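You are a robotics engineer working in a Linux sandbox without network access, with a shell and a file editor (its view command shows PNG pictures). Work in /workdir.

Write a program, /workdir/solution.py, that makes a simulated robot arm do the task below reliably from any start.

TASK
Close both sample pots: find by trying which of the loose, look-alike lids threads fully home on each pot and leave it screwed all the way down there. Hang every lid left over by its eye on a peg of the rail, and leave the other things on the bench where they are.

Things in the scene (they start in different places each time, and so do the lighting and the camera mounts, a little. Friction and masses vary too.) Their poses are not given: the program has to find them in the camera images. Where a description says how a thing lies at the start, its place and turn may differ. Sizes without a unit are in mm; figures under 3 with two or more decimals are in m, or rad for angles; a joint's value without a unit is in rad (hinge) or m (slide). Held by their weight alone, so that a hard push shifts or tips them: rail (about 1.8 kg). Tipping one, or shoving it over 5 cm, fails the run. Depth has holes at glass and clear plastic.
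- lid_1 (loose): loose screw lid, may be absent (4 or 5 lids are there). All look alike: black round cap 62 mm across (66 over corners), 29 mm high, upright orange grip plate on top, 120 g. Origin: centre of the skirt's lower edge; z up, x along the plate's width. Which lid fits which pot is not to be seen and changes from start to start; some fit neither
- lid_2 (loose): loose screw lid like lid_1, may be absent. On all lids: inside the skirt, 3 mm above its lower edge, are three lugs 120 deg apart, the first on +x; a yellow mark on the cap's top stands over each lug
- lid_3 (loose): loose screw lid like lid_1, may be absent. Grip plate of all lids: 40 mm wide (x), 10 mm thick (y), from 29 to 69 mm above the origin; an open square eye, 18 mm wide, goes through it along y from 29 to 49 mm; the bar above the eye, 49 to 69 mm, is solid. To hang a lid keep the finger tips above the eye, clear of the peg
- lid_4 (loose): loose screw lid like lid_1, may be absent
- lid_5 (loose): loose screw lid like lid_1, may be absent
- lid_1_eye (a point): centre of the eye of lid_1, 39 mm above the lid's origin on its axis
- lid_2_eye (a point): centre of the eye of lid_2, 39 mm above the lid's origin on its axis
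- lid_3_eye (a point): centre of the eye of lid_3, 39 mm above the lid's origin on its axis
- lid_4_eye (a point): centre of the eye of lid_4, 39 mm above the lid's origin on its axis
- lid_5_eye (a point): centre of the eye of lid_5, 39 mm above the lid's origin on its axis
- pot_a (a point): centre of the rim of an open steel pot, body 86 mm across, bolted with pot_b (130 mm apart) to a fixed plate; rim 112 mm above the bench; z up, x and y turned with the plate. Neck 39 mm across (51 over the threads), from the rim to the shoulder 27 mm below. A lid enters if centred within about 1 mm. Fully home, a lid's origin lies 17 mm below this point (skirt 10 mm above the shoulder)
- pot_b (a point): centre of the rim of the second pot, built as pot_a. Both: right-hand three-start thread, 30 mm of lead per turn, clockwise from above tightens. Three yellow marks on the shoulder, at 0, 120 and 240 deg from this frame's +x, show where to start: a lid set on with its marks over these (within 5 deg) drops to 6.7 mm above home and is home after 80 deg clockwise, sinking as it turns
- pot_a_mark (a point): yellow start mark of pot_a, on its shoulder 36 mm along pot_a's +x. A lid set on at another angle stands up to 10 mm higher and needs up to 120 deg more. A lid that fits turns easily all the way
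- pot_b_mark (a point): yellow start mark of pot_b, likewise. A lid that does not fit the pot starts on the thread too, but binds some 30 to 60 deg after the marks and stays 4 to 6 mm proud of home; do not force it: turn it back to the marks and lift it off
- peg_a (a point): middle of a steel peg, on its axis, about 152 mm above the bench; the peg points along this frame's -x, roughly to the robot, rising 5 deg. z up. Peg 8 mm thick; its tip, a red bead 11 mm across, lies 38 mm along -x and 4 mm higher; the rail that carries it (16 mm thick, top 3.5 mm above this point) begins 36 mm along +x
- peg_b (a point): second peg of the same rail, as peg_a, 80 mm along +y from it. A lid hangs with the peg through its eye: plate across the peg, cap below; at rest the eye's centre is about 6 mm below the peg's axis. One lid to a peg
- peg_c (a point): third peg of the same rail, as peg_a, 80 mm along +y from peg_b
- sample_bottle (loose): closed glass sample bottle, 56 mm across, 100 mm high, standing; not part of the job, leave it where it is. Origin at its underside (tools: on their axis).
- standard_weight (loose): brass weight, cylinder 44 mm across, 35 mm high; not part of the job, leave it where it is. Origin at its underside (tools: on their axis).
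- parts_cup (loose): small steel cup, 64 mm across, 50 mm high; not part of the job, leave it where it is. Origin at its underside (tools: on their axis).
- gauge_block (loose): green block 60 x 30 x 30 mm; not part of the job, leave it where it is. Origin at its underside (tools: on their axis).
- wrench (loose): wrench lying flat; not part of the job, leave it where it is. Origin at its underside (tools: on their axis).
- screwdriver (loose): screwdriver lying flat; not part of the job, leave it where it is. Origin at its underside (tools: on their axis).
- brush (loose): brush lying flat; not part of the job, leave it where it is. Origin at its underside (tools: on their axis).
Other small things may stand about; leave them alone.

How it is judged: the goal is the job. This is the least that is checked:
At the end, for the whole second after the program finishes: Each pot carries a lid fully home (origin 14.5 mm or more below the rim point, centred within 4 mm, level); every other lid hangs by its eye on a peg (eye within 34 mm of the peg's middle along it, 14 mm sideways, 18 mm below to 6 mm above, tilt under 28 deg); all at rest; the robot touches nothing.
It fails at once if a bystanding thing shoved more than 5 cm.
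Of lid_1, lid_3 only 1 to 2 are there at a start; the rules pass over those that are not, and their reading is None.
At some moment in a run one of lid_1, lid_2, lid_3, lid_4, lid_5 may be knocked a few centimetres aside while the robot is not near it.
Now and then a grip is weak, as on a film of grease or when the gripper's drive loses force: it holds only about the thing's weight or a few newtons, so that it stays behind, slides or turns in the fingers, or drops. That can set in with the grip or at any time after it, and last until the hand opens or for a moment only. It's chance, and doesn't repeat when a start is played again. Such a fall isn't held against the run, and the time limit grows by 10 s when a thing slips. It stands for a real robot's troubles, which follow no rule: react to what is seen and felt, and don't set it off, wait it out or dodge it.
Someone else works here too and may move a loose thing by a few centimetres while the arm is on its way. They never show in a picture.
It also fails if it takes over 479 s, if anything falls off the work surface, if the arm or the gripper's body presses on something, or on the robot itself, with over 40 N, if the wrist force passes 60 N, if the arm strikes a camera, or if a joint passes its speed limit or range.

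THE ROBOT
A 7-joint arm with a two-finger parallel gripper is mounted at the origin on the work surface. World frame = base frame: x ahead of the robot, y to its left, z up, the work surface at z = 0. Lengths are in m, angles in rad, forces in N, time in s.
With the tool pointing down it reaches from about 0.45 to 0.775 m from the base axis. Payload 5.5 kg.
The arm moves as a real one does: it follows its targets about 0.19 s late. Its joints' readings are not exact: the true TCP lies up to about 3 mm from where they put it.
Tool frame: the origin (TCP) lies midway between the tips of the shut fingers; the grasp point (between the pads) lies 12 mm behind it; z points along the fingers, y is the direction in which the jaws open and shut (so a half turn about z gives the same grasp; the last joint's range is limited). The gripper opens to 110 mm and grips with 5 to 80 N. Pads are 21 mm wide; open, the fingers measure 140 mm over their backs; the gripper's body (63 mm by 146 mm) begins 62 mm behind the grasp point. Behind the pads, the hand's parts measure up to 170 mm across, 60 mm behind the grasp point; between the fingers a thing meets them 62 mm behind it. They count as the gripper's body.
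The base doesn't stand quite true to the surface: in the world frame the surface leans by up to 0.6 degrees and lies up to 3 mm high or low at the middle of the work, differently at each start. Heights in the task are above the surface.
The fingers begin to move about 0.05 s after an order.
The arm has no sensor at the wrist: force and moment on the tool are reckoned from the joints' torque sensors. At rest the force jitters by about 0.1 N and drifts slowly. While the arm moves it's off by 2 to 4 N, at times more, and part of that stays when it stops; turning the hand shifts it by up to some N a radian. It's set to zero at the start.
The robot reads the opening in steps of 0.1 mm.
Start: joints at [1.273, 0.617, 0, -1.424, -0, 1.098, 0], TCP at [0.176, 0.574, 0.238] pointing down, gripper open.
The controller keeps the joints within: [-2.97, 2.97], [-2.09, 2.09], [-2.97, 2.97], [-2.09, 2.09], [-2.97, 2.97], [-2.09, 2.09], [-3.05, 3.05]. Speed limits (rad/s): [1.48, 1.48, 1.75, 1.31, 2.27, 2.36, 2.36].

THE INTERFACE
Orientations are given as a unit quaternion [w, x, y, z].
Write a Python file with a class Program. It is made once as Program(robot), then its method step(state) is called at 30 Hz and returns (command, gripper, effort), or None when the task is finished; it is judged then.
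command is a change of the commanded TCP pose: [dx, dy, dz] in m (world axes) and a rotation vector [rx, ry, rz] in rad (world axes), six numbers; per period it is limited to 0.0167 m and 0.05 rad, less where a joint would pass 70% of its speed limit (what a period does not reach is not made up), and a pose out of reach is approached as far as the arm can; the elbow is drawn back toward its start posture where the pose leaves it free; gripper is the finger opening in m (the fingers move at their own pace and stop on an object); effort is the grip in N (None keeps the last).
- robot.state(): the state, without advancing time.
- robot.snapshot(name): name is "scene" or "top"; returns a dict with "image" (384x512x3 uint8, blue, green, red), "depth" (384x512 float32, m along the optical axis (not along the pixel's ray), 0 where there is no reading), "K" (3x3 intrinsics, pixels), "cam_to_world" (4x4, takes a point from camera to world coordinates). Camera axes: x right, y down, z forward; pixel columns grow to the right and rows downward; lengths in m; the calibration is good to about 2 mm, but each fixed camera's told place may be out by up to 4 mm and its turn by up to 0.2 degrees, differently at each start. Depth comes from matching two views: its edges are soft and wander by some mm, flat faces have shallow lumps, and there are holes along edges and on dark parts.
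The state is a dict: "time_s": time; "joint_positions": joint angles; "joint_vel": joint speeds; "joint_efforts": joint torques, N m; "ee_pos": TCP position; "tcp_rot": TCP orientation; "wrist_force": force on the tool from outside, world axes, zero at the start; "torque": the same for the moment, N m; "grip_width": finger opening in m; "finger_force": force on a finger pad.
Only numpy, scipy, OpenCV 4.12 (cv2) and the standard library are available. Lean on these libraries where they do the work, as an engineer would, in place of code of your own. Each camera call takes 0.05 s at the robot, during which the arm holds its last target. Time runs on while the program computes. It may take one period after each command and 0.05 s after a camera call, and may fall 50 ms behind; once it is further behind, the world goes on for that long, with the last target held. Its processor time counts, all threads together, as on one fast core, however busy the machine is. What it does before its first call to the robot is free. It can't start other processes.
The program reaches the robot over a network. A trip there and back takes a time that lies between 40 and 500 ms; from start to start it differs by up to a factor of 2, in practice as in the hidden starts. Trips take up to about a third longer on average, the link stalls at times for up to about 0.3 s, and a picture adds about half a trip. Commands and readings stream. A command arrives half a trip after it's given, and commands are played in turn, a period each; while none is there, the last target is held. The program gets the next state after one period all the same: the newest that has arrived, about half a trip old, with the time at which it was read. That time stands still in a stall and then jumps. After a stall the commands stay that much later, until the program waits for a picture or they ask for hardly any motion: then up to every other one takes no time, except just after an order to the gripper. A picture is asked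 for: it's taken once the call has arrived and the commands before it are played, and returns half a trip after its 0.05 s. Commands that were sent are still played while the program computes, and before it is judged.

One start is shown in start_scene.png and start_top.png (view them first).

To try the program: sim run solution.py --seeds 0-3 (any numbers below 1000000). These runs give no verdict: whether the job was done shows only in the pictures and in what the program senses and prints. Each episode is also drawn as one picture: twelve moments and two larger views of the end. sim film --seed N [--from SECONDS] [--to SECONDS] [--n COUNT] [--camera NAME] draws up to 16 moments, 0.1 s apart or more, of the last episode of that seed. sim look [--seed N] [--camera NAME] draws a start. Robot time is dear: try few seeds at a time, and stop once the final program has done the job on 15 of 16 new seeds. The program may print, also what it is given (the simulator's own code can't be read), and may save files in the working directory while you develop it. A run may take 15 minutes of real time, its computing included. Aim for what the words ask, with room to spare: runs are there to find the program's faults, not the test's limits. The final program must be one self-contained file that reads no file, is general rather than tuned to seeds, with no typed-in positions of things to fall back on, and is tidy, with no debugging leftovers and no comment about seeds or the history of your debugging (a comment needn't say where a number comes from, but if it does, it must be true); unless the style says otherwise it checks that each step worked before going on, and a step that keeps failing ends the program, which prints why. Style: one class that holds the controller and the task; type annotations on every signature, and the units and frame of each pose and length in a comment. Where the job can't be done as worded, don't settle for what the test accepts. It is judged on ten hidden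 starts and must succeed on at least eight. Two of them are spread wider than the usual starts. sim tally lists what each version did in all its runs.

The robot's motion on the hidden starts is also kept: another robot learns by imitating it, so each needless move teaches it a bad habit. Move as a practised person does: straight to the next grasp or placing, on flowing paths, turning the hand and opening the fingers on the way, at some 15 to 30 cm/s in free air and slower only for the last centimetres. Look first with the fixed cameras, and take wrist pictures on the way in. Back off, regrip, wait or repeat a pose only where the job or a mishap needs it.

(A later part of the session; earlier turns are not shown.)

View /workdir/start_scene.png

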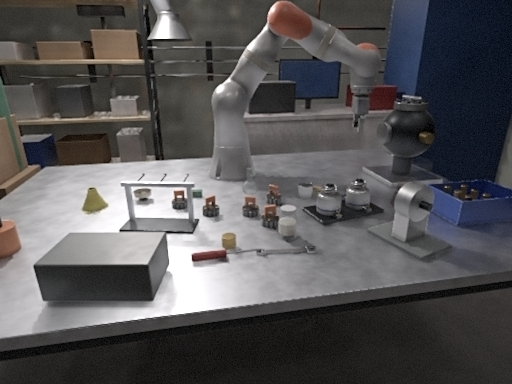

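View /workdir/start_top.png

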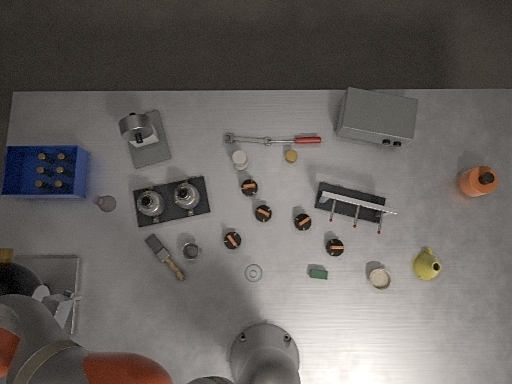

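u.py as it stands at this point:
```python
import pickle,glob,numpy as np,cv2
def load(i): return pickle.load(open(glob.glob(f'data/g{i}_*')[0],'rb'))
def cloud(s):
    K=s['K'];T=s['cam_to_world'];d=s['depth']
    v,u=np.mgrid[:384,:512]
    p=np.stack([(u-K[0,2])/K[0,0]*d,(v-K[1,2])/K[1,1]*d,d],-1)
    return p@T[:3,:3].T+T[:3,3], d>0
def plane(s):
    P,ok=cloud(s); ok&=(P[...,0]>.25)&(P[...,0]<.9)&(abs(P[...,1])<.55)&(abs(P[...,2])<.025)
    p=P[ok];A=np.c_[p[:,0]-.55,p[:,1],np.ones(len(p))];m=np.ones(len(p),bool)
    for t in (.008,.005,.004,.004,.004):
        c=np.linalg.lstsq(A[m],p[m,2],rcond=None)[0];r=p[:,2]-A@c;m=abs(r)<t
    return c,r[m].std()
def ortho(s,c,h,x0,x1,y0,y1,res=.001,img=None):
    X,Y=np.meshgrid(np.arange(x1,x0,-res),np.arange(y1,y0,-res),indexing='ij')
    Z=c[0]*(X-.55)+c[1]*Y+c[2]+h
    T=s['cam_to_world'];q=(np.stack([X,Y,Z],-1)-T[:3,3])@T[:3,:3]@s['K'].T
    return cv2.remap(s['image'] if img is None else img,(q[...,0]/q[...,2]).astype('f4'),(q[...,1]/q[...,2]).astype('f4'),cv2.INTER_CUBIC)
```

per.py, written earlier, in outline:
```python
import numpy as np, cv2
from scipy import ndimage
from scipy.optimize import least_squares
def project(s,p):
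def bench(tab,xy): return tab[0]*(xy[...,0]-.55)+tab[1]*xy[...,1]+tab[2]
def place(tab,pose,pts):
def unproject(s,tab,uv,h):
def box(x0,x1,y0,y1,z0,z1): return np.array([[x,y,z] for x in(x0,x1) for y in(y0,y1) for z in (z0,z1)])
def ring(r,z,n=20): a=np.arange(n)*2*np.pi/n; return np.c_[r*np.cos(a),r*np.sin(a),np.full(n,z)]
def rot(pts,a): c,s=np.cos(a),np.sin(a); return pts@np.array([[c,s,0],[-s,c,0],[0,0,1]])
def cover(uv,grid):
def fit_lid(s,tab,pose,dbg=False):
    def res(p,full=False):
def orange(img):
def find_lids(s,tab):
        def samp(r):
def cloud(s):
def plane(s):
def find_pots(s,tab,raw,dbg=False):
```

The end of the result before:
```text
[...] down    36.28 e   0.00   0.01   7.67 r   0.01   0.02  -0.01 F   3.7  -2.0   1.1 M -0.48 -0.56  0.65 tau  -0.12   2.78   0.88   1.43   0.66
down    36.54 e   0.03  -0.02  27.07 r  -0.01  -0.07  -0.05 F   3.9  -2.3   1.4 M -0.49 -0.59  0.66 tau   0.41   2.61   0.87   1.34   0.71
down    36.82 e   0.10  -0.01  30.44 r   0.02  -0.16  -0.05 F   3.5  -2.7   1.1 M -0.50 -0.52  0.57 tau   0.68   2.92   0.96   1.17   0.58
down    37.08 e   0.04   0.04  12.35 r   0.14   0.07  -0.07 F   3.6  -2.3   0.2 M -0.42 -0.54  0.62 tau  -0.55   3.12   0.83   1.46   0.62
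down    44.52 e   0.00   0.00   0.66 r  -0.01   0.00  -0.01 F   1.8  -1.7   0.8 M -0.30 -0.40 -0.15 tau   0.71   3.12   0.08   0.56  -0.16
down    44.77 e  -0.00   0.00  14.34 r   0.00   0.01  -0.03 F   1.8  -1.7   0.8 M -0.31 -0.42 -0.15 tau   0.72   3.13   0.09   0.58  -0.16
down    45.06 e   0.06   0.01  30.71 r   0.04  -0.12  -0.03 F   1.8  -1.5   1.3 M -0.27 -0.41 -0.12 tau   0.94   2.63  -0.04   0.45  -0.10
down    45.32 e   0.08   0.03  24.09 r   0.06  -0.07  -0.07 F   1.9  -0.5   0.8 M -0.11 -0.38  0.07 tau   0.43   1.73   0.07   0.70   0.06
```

```bash
cd /workdir; cat > t2.py <<'E'
from u import load
from per import *
import pickle
np.set_printoptions(precision=2,suppress=True,linewidth=170)
def tint(img):
    f=img.astype('f4');return np.clip((f[...,2]-f[...,1])/(f.mean(2)+40),0,None)
def match(s,parts,hide,R=5):
    uv=project(s,np.vstack(parts));lo=np.floor(uv.min(0)).astype(int)-2;hi=np.ceil(uv.max(0)).astype(int)+3
    grid=np.stack(np.meshgrid(*[(np.arange(2*(hi[k]-lo[k]))-.5)/2+lo[k] for k in (0,1)]),-1)
    a=np.max([cover(project(s,p),grid) for p in parts],0)
    for p in hide: a*=1-cover(project(s,p),grid)
    t=cv2.resize(cv2.GaussianBlur(a,(0,0),1.6),tuple(hi-lo),interpolation=cv2.INTER_AREA).astype('f4')
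    im=tint(s['image'])[lo[1]-R:hi[1]+R,lo[0]-R:hi[0]+R]
    sc=cv2.matchTemplate(im,t,cv2.TM_CCOEFF_NORMED)
    up=ndimage.zoom(sc,(20*R+1)/(2*R+1),order=3);v,u=np.unravel_index(up.argmax(),up.shape)
    return np.array([u/10-R,v/10-R,up.max()])
PARTS=[box(-.02,.02,-.005,.005,.049,.069),box(-.02,-.009,-.005,.005,.029,.049),box(.009,.02,-.005,.005,.029,.049)]
if __name__=='__main__':
  for i in range(12):
    d=load(i);top,sc=d['top'][0],d['scene'][0];raw=plane(top);tab=(raw+plane(sc))/2*[1,1,.2]
    L=[fit_lid(top,tab,p) for p in find_lids(top,tab)];rail=find_rail(top,tab)
    print(i,'lids',*[np.r_[l[1],match(sc,[place(tab,l,p) for p in PARTS],[])] for l in L])
    for k in (0,1):
      sc=d['scene'][k];red=cv2.GaussianBlur(tint(sc['image']),(0,0),.8);red-=cv2.morphologyEx(red,cv2.MORPH_OPEN,np.ones((7,7)))
      uv=project(sc,place(tab,rail,[[0,y,.156] for y in (-.08,0,.08)]));g=np.arange(-4,4.01,.1);V,U=np.meshgrid(g,g,indexing='ij')
      S=[ndimage.map_coordinates(red,[V+p[1],U+p[0]],order=3) for p in uv];out=[]
      for s_ in S+[sum(S)]:
        j=s_.argmax();out.append(np.array([U.flat[j],V.flat[j],s_.max()]))
      print('    beads',*out)
  log,pics=pickle.load(open('data/e1.pkl','rb'));print(log[-1][2]['joint_positions'])
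  for fn in('e2','e3'):
    Q=np.array([l[2]['joint_positions'] for l in pickle.load(open(f'data/{fn}.pkl','rb'))[0]]);print(Q.min(0),Q.max(0))
  _,top,sc,_=pics[0];raw=plane(top);tab=(raw+plane(sc))/2*[1,1,.2]
  for tag,_,sc,st in pics[2:6]:
    c=[l[1] for l in log if l[2]['time_s']<st['time_s']][-1];p=st['ee_pos'];h=p[2]-bench(tab,p)-.053
    l=[p[0],p[1],c[3]];sg=np.sign((sc['cam_to_world'][:2,3]-p[:2])@[-np.sin(c[3]),np.cos(c[3])])
    print(tag,match(sc,[place(tab,l,q+[0,0,h]) for q in PARTS],[place(tab,l,box(-.0105,.0105,sg*.005,sg*.018,.053+h,.09+h))]))
E
python3 t2.py
```

```text
0 lids [-0.06 -0.4  -3.7   0.53] [ 0.08 -0.8  -2.5   0.93] [-0.03 -0.5  -1.7   0.73] [ 0.17 -0.7  -1.8   0.92]
    beads [-0.2  -3.1   0.05] [-0.1  -3.3   0.05] [-0.4  -3.2   0.04] [-0.2  -3.2   0.14]
    beads [ 0.   -3.1   0.05] [-0.1  -3.3   0.05] [-0.3  -3.3   0.04] [-0.1  -3.2   0.14]
1 lids [ 0.12 -2.2  -0.9   0.68] [-0.19  5.   -5.    0.33] [-0.03 -2.3   1.3   0.95] [-0.14 -2.6   1.7   0.91]
    beads [-2.7  -0.6   0.04] [-1.9   0.5   0.05] [-1.6   0.4   0.02] [-1.8   0.4   0.11]
    beads [-2.2  -0.3   0.04] [-1.8   0.7   0.04] [-2.2   0.2   0.02] [-1.8  0.4  0.1]
2 lids [-0.19  1.5   0.9   0.87] [ 0.04  2.4  -1.6   0.6 ] [-0.13  1.1  -0.3   0.84] [-0.02  0.4   1.    0.91]
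    beads [1.6  0.1  0.07] [ 1.4  -0.1   0.05] [ 0.9  -0.4   0.05] [ 1.3  -0.1   0.17]
    beads [1.4  0.   0.07] [1.1  0.1  0.05] [ 1.4  -0.6   0.05] [ 1.3  -0.1   0.17]
3 lids [0.08 0.5  1.6  0.84] [-0.08  0.7   1.6   0.93] [-0.26  1.5   1.9   0.9 ] [0.12 0.7  2.1  0.9 ] [-0.13  0.8   1.2   0.87]
    beads [0.9 1.3 0.1] [0.7  0.5  0.07] [0.6  0.4  0.07] [0.7  0.8  0.24]
    beads [0.9 1.2 0.1] [0.7  0.7  0.07] [0.7  0.4  0.07] [0.8  0.8  0.24]
4 lids [-0.1  -1.   -3.3   0.91] [-0.07 -1.4  -2.4   0.92] [ 0.02 -1.2  -2.2   0.95] [-0.25 -1.7  -2.2   0.91]
    beads [-2.3  -2.9   0.01] [-1.3  -3.    0.01] [-1.8  -2.7   0.01] [-1.8  -2.9   0.03]
    beads [-2.3  -2.9   0.01] [-1.3  -3.    0.01] [-1.3  -2.9   0.01] [-1.6  -3.    0.03]
5 lids [ 0.1  -1.1   1.5   0.68] [ 0.02 -1.1   0.1   0.94] [ 0.12 -0.8   1.3   0.69] [-0.12 -1.1   0.2   0.84]
    beads [-1.5  -1.1   0.06] [-1.4  -1.    0.06] [-1.2  -1.1   0.05] [-1.3  -1.1   0.17]
    beads [-1.7  -1.2   0.05] [-1.2  -0.9   0.06] [-1.1  -1.1   0.05] [-1.3  -1.    0.16]
6 lids [-0.08 -0.1  -0.3   0.95] [-0.14 -0.9   3.4   0.82] [-0.01 -0.3  -0.2   0.93] [-0.23 -0.8  -1.4   0.76]
    beads [ 0.3  -0.4   0.03] [ 0.6  -0.5   0.02] [ 0.7  -0.7   0.03] [ 0.5  -0.5   0.08]
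    beads [ 0.3  -0.3   0.03] [ 0.5  -0.4   0.02] [1.   0.4  0.03] [ 0.5  -0.3   0.08]
7 lids [-0.18  5.   -5.   -0.12] [ 0.02  2.   -1.    0.82] [ 0.07  1.6  -1.1   0.69] [-0.19  5.   -0.1   0.72] [ 0.    1.1  -0.4   0.94]
    beads [ 1.6  -2.1   0.08] [ 1.1  -1.9   0.09] [ 1.2  -2.2   0.07] [ 1.4  -2.1   0.24]
    beads [ 1.6  -2.    0.08] [ 1.1  -1.8   0.09] [ 1.2  -2.2   0.07] [ 1.3  -2.    0.25]
8 lids [-0.07  1.1   0.5   0.89] [-0.11  0.9   1.3   0.93] [-0.03  0.6   1.3   0.93] [0.08 0.3  1.4  0.94]
    beads [1.4  0.9  0.03] [1.5  1.1  0.04] [1.5  1.   0.03] [1.5  1.   0.09]
    beads [1.6  0.9  0.03] [1.6  1.1  0.04] [1.6  0.8  0.03] [1.6  0.9  0.09]
9 lids [-0.07  0.5   2.4   0.63] [ 0.04 -0.6   1.2   0.74] [-0.07 -0.1  -0.5   0.73] [ 0.08 -0.7  -0.3   0.7 ]
    beads [-0.4  -1.8   0.06] [-0.4  -1.8   0.06] [ 0.8  -2.2   0.06] [-0.2  -1.9   0.17]
    beads [-0.6  -1.8   0.06] [-0.6  -1.9   0.05] [ 0.6  -2.    0.06] [-0.4  -1.9   0.17]
10 lids [-0.16  1.4  -0.2   0.94] [ 0.06  1.9  -3.9   0.72] [-0.03  1.    0.2   0.96] [0.15 0.9  0.3  0.97] [-0.2   0.9  -0.1   0.94]
    beads [ 1.5  -1.6   0.04] [ 1.8  -1.4   0.03] [ 1.6  -1.4   0.03] [ 1.6 -1.5  0.1]
    beads [ 1.6  -1.5   0.04] [ 1.9  -1.7   0.03] [ 1.4  -1.6   0.03] [ 1.6 -1.6  0.1]
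11 lids [ 0.1  -0.6   0.5   0.92] [-0.07 -0.6   0.9   0.95] [-0.21 -0.5   1.4   0.95] [ 0.01 -0.6   1.    0.92] [-0.14 -0.6   1.1   0.95]
    beads [-0.1   0.5   0.01] [-0.3   0.    0.02] [-0.2   0.3   0.02] [-0.2   0.2   0.05]
    beads [0.   0.4  0.01] [-0.3  -0.1   0.02] [-0.3   0.4   0.02] [-0.2   0.2   0.05]
[ 0.46  0.7   0.   -1.51 -0.    0.93 -0.39]
[ 0.18  0.52 -0.29 -1.66 -0.15  0.68 -0.4 ] [ 1.27  0.89  0.2  -1.16  0.18  1.13  0.97]
[-0.86  0.37 -0.34 -1.91 -0.19  0.53 -0.21] [ 1.27  0.86  0.3  -1.16  0.21  1.19  1.67]
close [-0.3  -2.3   0.93]
lift [-0.4  -3.1   0.88]
carry [-0.9  -2.    0.92]
hold [-0.9  -1.8   0.94]
```

```bash
cd /workdir; cat > solution.py <<'E'
"""Screw the fitting lids onto the two sample pots and hang the other lids on the rail.

The top camera maps the bench. Each lid is taken by its grip plate, felt onto a pot and
turned; it fits if it keeps sinking along the thread until it is home. The scene camera
checks each lid before it is grasped and, in the hand, before it meets a pot or a peg.

Units are m, rad, N and s throughout. Frames and poses:
  world      the robot's base frame, in which the hand is commanded.
  map        the world frame as the top camera sees it, some mm off; the offset is learnt.
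  bench      (slope x, slope y, height at MIDDLE) of the work surface.
  flat pose  (x, y, yaw) of a thing on the bench, map frame. Points in a thing's own frame
             have z as the height above the bench.
  hand pose  (x, y, z, yaw, tilt) of the TCP, world frame. The jaws shut across the yaw
             direction; a positive tilt leans the wrist toward it; 0 points straight down.
"""
from collections.abc import Generator, Sequence
from itertools import permutations, product
from types import SimpleNamespace
from typing import Any

import cv2
import numpy as np
from scipy import ndimage
from scipy.optimize import least_squares
from scipy.spatial.transform import Rotation

Array = np.ndarray
Picture = dict[str, Array]
Lid = SimpleNamespace
Steps = Generator[Array, None, Any]  # yields one hand pose per control period

DT = 1 / 30                          # s, control period
MIDDLE = np.array([0.55, 0.0])       # m, world: middle of the arm's work area
UP = np.array([0.0, 0.0, 1.0, 0.0, 0.0])  # unit step upward of a hand pose

# Lid, m above its origin.
CAP_TOP, EYE, PLATE_TOP = 0.029, 0.039, 0.069
GRIP_HEIGHT = 0.053                  # finger tips on the bar, clear of the eye
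LEAN = np.radians(123)               # a tipped lid's axis from the vertical, resting on its plate

# Pots and rail, m in their own frames.
POTS = np.array([[0.0, -0.065, 0.112], [0.0, 0.065, 0.112]])  # rim centres
POT_PLATE = np.array([0.070, 0.135, 0.010])                   # half width, half length, height
BEADS = np.array([[0.0, y, 0.156] for y in (-0.08, 0.0, 0.08)])  # peg tips; pegs run along +x
PEG_AXIS = np.array([1.0, 0.0, -0.1])                         # from a bead toward the rail
PITCH = 0.030 / (2 * np.pi)          # m of sinking per rad of turn
RUN_UP = np.radians(5)               # a lid is set on this far before the marks
SEAT_DEPTH = 0.0103 - PITCH * RUN_UP  # m, lid origin below the rim when set on
HOME_DEPTH = 0.017                   # m, the same when fully home
FULL_TURN = RUN_UP + np.radians(120)  # home, plus the thread's slack

# Arm.
SHOULDER, UPPER_ARM, FOREARM, HAND = 0.36, 0.42, 0.40, 0.284  # m, link lengths
JOINT_RANGE = np.array([2.9, 2.0, 2.9, 2.07, 2.9, 2.0, 2.75])  # rad, kept inside the limits
JOINT_SPEED = 0.55 * np.array([1.48, 1.48, 1.75, 1.31, 2.27, 2.36, 2.36])  # rad/s
SPEED, ACCELERATION = 0.28, 0.7      # m/s and m/s^2 in free air
METRIC = np.array([1.0, 1.0, 1.0, 0.2, 0.3])  # m of path per unit of each pose element
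SENSOR_LEVER = np.array([0.0, 0.0, -0.168])   # m, world: from where moments are told to the TCP
CARRY_GRIP, FIRM_GRIP = 20.0, 40.0   # N; the lighter grip lets a lid slide before harm is done
PRESS_STIFFNESS = 16e3               # N per m of commanded travel into a contact
LID_STIFFNESS = 37e3                 # N per m of measured travel into a contact
MAX_MISHAPS = 8


# ---------------------------------------------------------------- geometry

def wrap(angle: float, period: float = 2 * np.pi) -> float:
    """The angle nearest to zero that equals this one modulo the period."""
    return (angle + period / 2) % period - period / 2


def heading(yaw: float) -> Array:
    """Unit vector (x, y) at this yaw."""
    return np.array([np.cos(yaw), np.sin(yaw)])


def azimuth(point: Array) -> float:
    """Direction of a point as seen from the robot's base."""
    return float(np.arctan2(point[1], point[0]))


def box(x: Sequence[float], y: Sequence[float], z: Sequence[float], step: float = 1.0) -> Array:
    """Points (m) of a box with these ranges: its corners, or a lattice at most `step` apart."""
    axes = [np.linspace(a, b, int(np.ceil((b - a) / step)) + 1) for a, b in (x, y, z)]
    return np.array(list(product(*axes)))


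def rings(radius: float, heights: Sequence[float], count: int = 20) -> Array:
    """Points (m) on level circles about the z axis."""
    angles = np.arange(count) * 2 * np.pi / count
    return np.array([[*(radius * heading(a)), z] for z in heights for a in angles])


def bench_height(bench: Array, points: Array) -> Array:
    """z (m) of the work surface under the points."""
    return (points[..., :2] - MIDDLE) @ bench[:2] + bench[2]


def place(bench: Array, pose: Array, points: Array) -> Array:
    """Points (m) from the own frame of a thing at this flat pose to the map frame."""
    points = np.asarray(points, float)
    xy = pose[:2] + points[..., :2] @ np.array([heading(pose[2]), heading(pose[2] + np.pi / 2)])
    height = points[..., 2:]
    return np.concatenate([xy - height * bench[:2], bench_height(bench, xy)[..., None] + height], -1)


def own_frame(pose: Array, points: Array) -> Array:
    """(x, y) in m of map points in the own frame of a thing at this flat pose."""
    return (points[..., :2] - pose[:2]) @ np.array([heading(pose[2]), heading(pose[2] + np.pi / 2)]).T


def orientation(poses: Array) -> Rotation:
    """Tool frame to world frame for one or several hand poses."""
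    return Rotation.from_euler("ZY", poses[..., 3:] + [0.0, np.pi])


def joint_angles(poses: Array) -> Array:
    """Joint angles (n x 7) for hand poses with the elbow upright; the elbow is 0 out of reach."""
    tool = orientation(poses)
    wrist = poses[:, :3] - HAND * tool.apply([0, 0, 1]) - [0, 0, SHOULDER]
    out, span = np.hypot(wrist[:, 0], wrist[:, 1]), np.linalg.norm(wrist, axis=1)
    bend = np.arccos(np.clip((span**2 - UPPER_ARM**2 - FOREARM**2) / (2 * UPPER_ARM * FOREARM), -1, 1))
    base = np.arctan2(wrist[:, 1], wrist[:, 0])
    lift = np.arctan2(out, wrist[:, 2]) - np.arctan2(FOREARM * np.sin(bend), UPPER_ARM + FOREARM * np.cos(bend))
    last = (Rotation.from_euler("ZY", np.c_[base, lift + bend]).inv() * tool).as_euler("ZYZ")
    unturned = base - poses[:, 3]
    last[:, 2] = unturned + wrap(last[:, 2] - unturned)
    return np.c_[base, lift, np.zeros(len(poses)), -bend, last]


def reachable(poses: Array) -> Array:
    """Which of the hand poses lie well inside the joints' ranges."""
    joints = joint_angles(poses)
    return np.all(np.abs(joints) < JOINT_RANGE, axis=1) & (joints[:, 3] < -0.3)


def clearance(poses: Array, obstacles: Array, opening: float, load: float | None = None) -> Array:
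    """Distance (m) from the hand at each pose to the nearest obstacle point (world frame).

    `load` is the height (m) of the TCP above the underside of a lid in the hand, if any.
    """
    near = np.all((obstacles[:, :2] > poses[:, :2].min(0) - 0.25) & (obstacles[:, :2] < poses[:, :2].max(0) + 0.25), 1)
    offset = (obstacles[near][None] - poses[:, None, :3]).astype(np.float32)
    local = offset @ orientation(poses).as_matrix().astype(np.float32)
    across, along, back = np.abs(local[..., 0]), np.abs(local[..., 1]), -local[..., 2]

    def gap(*excess: Array) -> Array:
        return np.sqrt(sum(np.maximum(e, 0) ** 2 for e in excess))

    radial = np.hypot(across, along)
    gaps = [gap(across - 0.011, along - opening / 2 - 0.015, -back, back - 0.072),       # fingers
            gap(across - 0.032, along - max(0.073, opening / 2 + 0.03), 0.072 - back, back - 0.15),  # body
            gap(radial - 0.052, 0.15 - back), gap(radial - 0.08, 0.21 - back)]           # flange, wrist
    if load is not None:
        height = offset[..., 2] + load
        gaps.append(gap(np.hypot(offset[..., 0], offset[..., 1]) - 0.033, -height, height - PLATE_TOP))
    return np.minimum.reduce(gaps).min(axis=1, initial=1.0)


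def resample(path: Array, step: float) -> Array:
    """A path of hand poses at even steps (m of path)."""
    run = np.r_[0, np.cumsum(np.linalg.norm(np.diff(path, axis=0) * METRIC, axis=1))]
    even = np.linspace(0, run[-1], max(3, int(run[-1] / step) + 2))
    return np.column_stack([np.interp(even, run, column) for column in path.T])


def rounded(corners: Sequence[Array], radius: float) -> Array:
    """A path through hand poses whose corners are cut from up to `radius` (m) away."""
    t = np.linspace(0, 1, 40)[:, None]
    path = [corners[0][None]]
    for i in range(1, len(corners) - 1):
        ends = []
        for j in (i - 1, i + 1):
            leg = corners[j] - corners[i]
            most = 1.0 if j in (0, len(corners) - 1) else 0.5
            ends.append(corners[i] + leg * min(most, radius / (np.linalg.norm(leg * METRIC) + 1e-9)))
        path.append((1 - t) ** 2 * ends[0] + 2 * t * (1 - t) * corners[i] + t**2 * ends[1])
    return np.vstack(path + [corners[-1]])


def timed(path: Array, speed: float, start_zone: float, end_zone: float) -> Array:
    """One hand pose per period along a path, slow within the zones (m of path) at its ends."""
    path = resample(path, 0.001)
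    steps = np.diff(path, axis=0) * METRIC
    step = np.linalg.norm(steps, axis=1).mean() + 1e-9
    run = np.arange(len(path)) * step
    bend = np.linalg.norm(ndimage.gaussian_filter1d(steps, 3, axis=0, order=1, mode="nearest"), axis=1) / step**2
    joint_time = np.abs(np.diff(joint_angles(path), axis=0) / JOINT_SPEED).max(axis=1)
    limit = np.minimum(np.sqrt(1.5 * ACCELERATION / (bend + 1e-9)), step / (joint_time + 1e-9))
    limit = np.minimum(np.r_[0, limit[:-1], 0], speed)
    slow = (run < start_zone) | (run > run[-1] - end_zone)
    square = np.where(slow, np.minimum(limit, 0.05), limit) ** 2
    gain = 2 * ACCELERATION * run
    square = np.minimum.accumulate(square - gain) + gain
    square = np.minimum.accumulate((square + gain)[::-1])[::-1] - gain
    velocity = np.sqrt(np.maximum(square, 0))
    times = np.r_[0, np.cumsum(2 * step / (velocity[1:] + velocity[:-1] + 1e-9))]
    ticks = np.arange(1, int(times[-1] / DT) + 2) * DT
    return np.column_stack([np.interp(ticks, times, column) for column in path.T])


# Shapes, m in the things' own frames: convex parts for drawing, lattices for keeping clear.
CAP = rings(0.0315, (0, CAP_TOP))
PLATE = box((-0.02, 0.02), (-0.005, 0.005), (CAP_TOP, PLATE_TOP))
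PLATE_PARTS = [box((-0.02, 0.02), (-0.005, 0.005), (0.049, PLATE_TOP)),
               box((-0.02, -0.009), (-0.005, 0.005), (CAP_TOP, 0.049)),
               box((0.009, 0.02), (-0.005, 0.005), (CAP_TOP, 0.049))]
MARKS = [Rotation.from_euler("z", a, degrees=True).apply(box((0.021, 0.031), (-0.002, 0.002), (CAP_TOP, 0.0295)))
         for a in (0, 120, 240)]
UPRIGHT_LAYERS = [[CAP], MARKS, [PLATE], [box((-0.02, 0.02), (-0.005, 0.005), (0.068, PLATE_TOP))]]
LID_POINTS = np.vstack([rings(0.033, (0.01, CAP_TOP)), box((-0.02, 0.02), (-0.005, 0.005), (0.04, PLATE_TOP), 0.015)])
POT_POINTS = np.vstack([rings(r, heights) + [x, y, 0] for x, y, _ in POTS
                        for r, heights in ((0.043, (0.025, 0.045, 0.065, 0.083)), (0.025, (0.1, 0.112)))]
                       + [box((-0.07, 0.07), (-0.135, 0.135), (0.01, 0.01), 0.015)])
RAIL_POINTS = np.vstack([box((-0.005, 0.075), (y - 0.005, y + 0.005), (0.149, 0.161), 0.014) for y in BEADS[:, 1]]
                        + [box((0.074, 0.09), (-0.124, 0.124), (0.14, 0.156), 0.016),
                           box((0.048, 0.148), (-0.124, 0.124), (0.012, 0.012), 0.02)]
                        + [box((0.072, 0.092), (y - 0.01, y + 0.01), (0.02, 0.14), 0.021) for y in (-0.103, 0.103)])


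# ---------------------------------------------------------------- vision

def project(picture: Picture, points: Array) -> Array:
    """Pixels (column, row) of world points (m)."""
    camera = picture["cam_to_world"]
    rays = (points - camera[:3, 3]) @ camera[:3, :3] @ picture["K"].T
    return rays[..., :2] / rays[..., 2:]


def sight_lines(picture: Picture, pixels: Array) -> Array:
    """World directions through the pixels, one unit long along the optical axis."""
    pixels = np.asarray(pixels, float)
    homogeneous = np.concatenate([pixels, np.ones(pixels.shape[:-1] + (1,))], -1)
    return homogeneous @ np.linalg.inv(picture["K"]).T @ picture["cam_to_world"][:3, :3].T


def locate(picture: Picture, bench: Array, pixels: Array, height: float) -> Array:
    """Map (x, y) in m of the foot of what the pixels show at this height above the bench."""
    rays, origin = sight_lines(picture, pixels), picture["cam_to_world"][:3, 3]
    reach = (bench_height(bench, origin) + height - origin[2]) / (rays[..., 2] - rays[..., :2] @ bench[:2])
    return origin[:2] + reach[..., None] * rays[..., :2] + height * bench[:2]


def sample(image: Array, pixels: Array, order: int = 1) -> Array:
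    """Values of a one-channel image between its pixels."""
    return ndimage.map_coordinates(image, [pixels[..., 1], pixels[..., 0]], order=order, mode="nearest")


def relief(picture: Picture) -> tuple[Array, Array, Array]:
    """From depth: each pixel's world point (m), its height over the bench (0 in holes), the bench."""
    depth = picture["depth"]
    pixels = np.indices(depth.shape)[::-1].transpose(1, 2, 0)
    points = picture["cam_to_world"][:3, 3] + sight_lines(picture, pixels) * depth[..., None]
    flat = points[::3, ::3].reshape(-1, 3)
    flat = flat[np.all(np.abs(flat - [*MIDDLE, 0]) < [0.33, 0.55, 0.03], axis=1)]
    terms = np.c_[flat[:, :2] - MIDDLE, np.ones(len(flat))]
    bench = np.array([0, 0, np.median(flat[:, 2])])
    for tolerance in (0.01, 0.006, 0.004, 0.004, 0.004):
        inside = np.abs(terms @ bench - flat[:, 2]) < tolerance
        bench = np.linalg.lstsq(terms[inside], flat[inside, 2], rcond=None)[0]
    return points, np.where(depth > 0, points[..., 2] - bench_height(bench, points), 0), bench


def tint(picture: Picture) -> Array:
    """How red or orange each pixel is, whatever the light."""
    image = picture["image"].astype(np.float32)
    return np.maximum(image[..., 2] - image[..., 1], 0) / (image.mean(axis=2) + 40)


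def orange(picture: Picture) -> Array:
    """Mask of the pixels with the colour of a grip plate."""
    blue, green, red = picture["image"].astype(np.float32).transpose(2, 0, 1)
    return (red - green > 0.16 * red) & (red - blue > 0.26 * red) & (green - blue > 0.03 * red) & (red > 40)


def red_spots(picture: Picture) -> Array:
    """Response to small red things such as the beads."""
    red = cv2.GaussianBlur(tint(picture), (0, 0), 0.8)
    return cv2.morphologyEx(red, cv2.MORPH_TOPHAT, np.ones((7, 7)))


def draw(picture: Picture, layers: Sequence[Sequence[Array]], corner: Array, size: Array, blur: float) -> Array:
    """Share of each pixel of a window taken by the background and by each layer, back to front.

    A layer is a list of convex parts (world points, m); window and blur are in pixels.
    """
    grid = np.stack(np.meshgrid(*[(np.arange(2 * n) - 0.5) / 2 + c for c, n in zip(corner, size)]), -1)
    shares = [np.ones(grid.shape[:2])]
    for parts in layers:
        covered = np.zeros(grid.shape[:2])
        for part in parts:
            outline = project(picture, part)
            outline = outline[cv2.convexHull(outline.astype(np.float32), returnPoints=False)[:, 0]]
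            normals = (np.roll(outline, -1, 0) - outline)[:, ::-1] * [1, -1]
            normals /= np.linalg.norm(normals, axis=1, keepdims=True) + 1e-9
            outside = (grid @ normals.T - (outline * normals).sum(1)).max(-1)
            covered = np.maximum(covered, np.clip(0.5 - 2 * outside, 0, 1))
        shares = [share * (1 - covered) for share in shares] + [covered]
    return np.stack([cv2.resize(cv2.GaussianBlur(share, (0, 0), 2 * blur), tuple(size), interpolation=cv2.INTER_AREA)
                     for share in shares], -1).astype(np.float32)


def window(picture: Picture, points: Array, border: int) -> tuple[Array, Array]:
    """Corner and size (pixels) of the window round the image of world points (m)."""
    pixels = project(picture, points)
    corner = np.floor(pixels.min(0)).astype(int) - border
    return corner, np.ceil(pixels.max(0)).astype(int) + border + 1 - corner


def cut(image: Array, corner: Array, size: Array) -> Array:
    """A window of an image, with the edge repeated where it reaches outside."""
    return cv2.getRectSubPix(image, tuple(size), tuple(corner + (size - 1) / 2))


def fit_lid(top: Picture, bench: Array, guess: Array, layers: Sequence[Sequence[Array]]) -> tuple[Array, float, Array]:
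    """Fit a drawing of a lid to the picture: flat pose, share of contrast unexplained, layer colours."""
    centre = place(bench, guess, layers[0][0].mean(axis=0))
    corner, size = window(top, centre[None], 14)
    column, row = np.moveaxis(np.indices(size[::-1])[::-1].T + corner - project(top, centre), -1, 0).transpose(0, 2, 1) / 14
    disc = np.hypot(column, row) < 0.9
    seen = cut(top["image"], corner, size)[disc].astype(float)
    shading = np.stack([column, row, column * row, column**2 - row**2], -1)

    def explain(pose: Array) -> tuple[Array, Array]:
        shares = draw(top, [[place(bench, pose, part) for part in parts] for parts in layers], corner, size, 0.25)
        terms = np.concatenate([shares, shares[..., :1] * shading], -1)[disc].astype(float)
        colours = np.linalg.lstsq(terms, seen, rcond=None)[0]
        return (terms @ colours - seen).ravel(), colours

    scale = np.array([0.001, 0.001, 0.05])
    fit = least_squares(lambda x: explain(guess + (x - 100) * scale)[0], np.full(3, 100.0),
                        diff_step=1e-3, max_nfev=8, ftol=2e-3)
    pose = guess + (fit.x - 100) * scale
    return pose, float(np.std(fit.fun) / np.std(seen - seen.mean(axis=0))), explain(pose)[1][:len(layers) + 1]


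def plate_blobs(top: Picture, hidden: Array) -> list[Array]:
    """The pixels of each orange patch of a grip plate's size that the arm leaves in view."""
    mask = orange(top)
    labels, _ = ndimage.label(ndimage.binary_dilation(mask, np.ones((3, 3))))
    blobs = [np.column_stack(pixels[::-1]) for pixels in ndimage.value_indices(labels * mask, ignore_value=0).values()]
    return [b for b in blobs if 12 < len(b) < 200 and not hidden[b[:, 1], b[:, 0]].any()]


def upright_lid(top: Picture, bench: Array, blob: Array, level: float) -> tuple[Array, float, Array]:
    """Best fit (see fit_lid) of a lid standing `level` (m) above the bench with this plate."""
    points = locate(top, bench, blob, level + 0.06)
    yaw = azimuth(np.linalg.eigh(np.cov(points.T))[1][:, 1])
    layers = [[part + [0, 0, level] for part in parts] for parts in UPRIGHT_LAYERS]
    first = fit_lid(top, bench, np.r_[points.mean(axis=0), yaw], layers)
    return min(first, fit_lid(top, bench, first[0] + [0, 0, np.pi], layers), key=lambda fit: fit[1])


def find_pots(top: Picture, bench: Array, height: Array) -> Array:
    """Flat pose of the pots' plate: roughly from the two bodies in depth, then from its edges."""
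    bodies = ndimage.binary_fill_holes(ndimage.binary_closing((height > 0.06) & (height < 0.13)))
    labels, _ = ndimage.label(ndimage.binary_opening(bodies, iterations=3))
    centres = [locate(top, bench, [columns.mean(), rows.mean()], 0.075)
               for rows, columns in ndimage.value_indices(labels, ignore_value=0).values() if 250 < len(rows) < 1000]
    pairs = [(a, b) for a, b in permutations(centres, 2) if a[1] < b[1] and 0.4 < np.linalg.norm(a + b) / 2 < 0.82
             and abs(np.linalg.norm(a - b) - 0.13) < 0.015]
    if not pairs:
        raise LookupError("the pots are not to be seen")
    a, b = min(pairs, key=lambda pair: abs(np.linalg.norm(pair[0] - pair[1]) - 0.13))
    pose = np.r_[(a + b) / 2, azimuth(b - a) - np.pi / 2]
    brightness = np.log(top["image"].mean(axis=2) + 20)
    for span in (0.012, 0.008, 0.006):
        offsets, terms, found = np.linspace(-span, span, 49), [], []
        for axis, side in product((0, 1), (-1, 1)):
            normal, tangent = side * np.eye(3)[axis], np.eye(3)[1 - axis]
            stations = np.arange(0.008 - POT_PLATE[1 - axis], POT_PLATE[1 - axis] - 0.007, 0.004)
            faces_camera = own_frame(pose, top["cam_to_world"][:3, 3])[axis] * side > POT_PLATE[axis]
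            points = (normal * (POT_PLATE[axis] + offsets[:, None]) + stations[:, None, None] * tangent
                      + [0, 0, 0 if faces_camera else POT_PLATE[2]])
            profiles = sample(brightness, project(top, place(bench, pose, points)))
            rise = ndimage.gaussian_filter1d(profiles, 0.0015 * 24 / span, axis=1, order=1, mode="nearest")
            rise = np.maximum(rise - 0.4 * rise.max(axis=1, keepdims=True), 0)
            found += list(rise @ offsets / (rise.sum(axis=1) + 1e-9))
            terms += [[*normal[:2], s * side * (2 * axis - 1), 1] for s in stations]
        terms, found = np.array(terms), np.array(found) * 1e3
        shift = least_squares(lambda x: terms @ x - found, np.zeros(4), loss="cauchy", f_scale=0.6).x / 1e3
        pose = np.r_[place(bench, pose, [*shift[:2], 0])[:2], pose[2] + shift[2]]
    return pose


def find_rail(top: Picture, bench: Array) -> Array | None:
    """Flat pose of the rail (origin under the middle bead) from its three beads, if all show."""
    red = red_spots(top)
    rows, columns = np.nonzero((red == ndimage.maximum_filter(red, 5)) & (red > 0.035))
    spots, strengths = [], []
    for pixel in np.c_[columns, rows]:
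        patch = cut(red, pixel - 2, np.array([5, 5]))
        centre = pixel - 2 + ndimage.center_of_mass(np.maximum(patch - 0.3 * patch[2, 2], 0))[::-1]
        spot = locate(top, bench, centre, BEADS[0, 2])
        if spot[0] > 0.2 and 0.35 < np.linalg.norm(spot) < 0.88:
            spots.append(spot)
            strengths.append(patch[2, 2])
    best, best_score = None, 0.0
    for i, k in permutations(range(len(spots)), 2):
        span = spots[k] - spots[i]
        if span[1] > 0 and abs(np.linalg.norm(span) - 0.16) < 0.004:
            misses = np.linalg.norm(np.array(spots) - spots[i] - span / 2, axis=1)
            j = misses.argmin()
            score = min(strengths[n] for n in (i, j, k))
            if misses[j] < 0.003 and score > best_score:
                best, best_score = np.r_[(spots[i] + spots[j] + spots[k]) / 3, azimuth(span) - np.pi / 2], score
    return best


def bead_shift(scene: Picture, beads: Array) -> Array:
    """Pixels by which the beads show beside the images of their map points (m)."""
    shifts = box((-5, 5), (-5, 5), (0, 0), 0.1)[:, :2]
    return shifts[sample(red_spots(scene), project(scene, beads)[:, None] + shifts, 3).sum(axis=0).argmax()]


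def plate_shift(scene: Picture, layers: Sequence[Sequence[Array]], near: Array, reach: int) -> tuple[Array, float]:
    """Pixels by which a grip plate shows beside its drawing, and how well it matches (up to 1).

    The first layer is the plate, any others cover it; the search runs `reach` pixels about `near`.
    """
    corner, size = window(scene, np.vstack(layers[0]), 2)
    drawing = np.ascontiguousarray(draw(scene, layers, corner, size, 0.8)[..., 1])
    near = np.round(near).astype(int)
    scores = cv2.matchTemplate(cut(tint(scene), corner + near - reach, size + 2 * reach), drawing, cv2.TM_CCOEFF_NORMED)
    scores = ndimage.zoom(scores, (20 * reach + 1) / (2 * reach + 1), order=3)
    peak = np.array(np.unravel_index(scores.argmax(), scores.shape))[::-1]
    return peak / 10 - reach + near - [0, 0.8], float(scores.max())  # the glossy top edge shows no tint


# ---------------------------------------------------------------- controller and task

class Program:
    """Runs the task as one generator of hand poses. A step that fails raises RuntimeError."""

    def __init__(self, robot: Any) -> None:
        self.robot = robot
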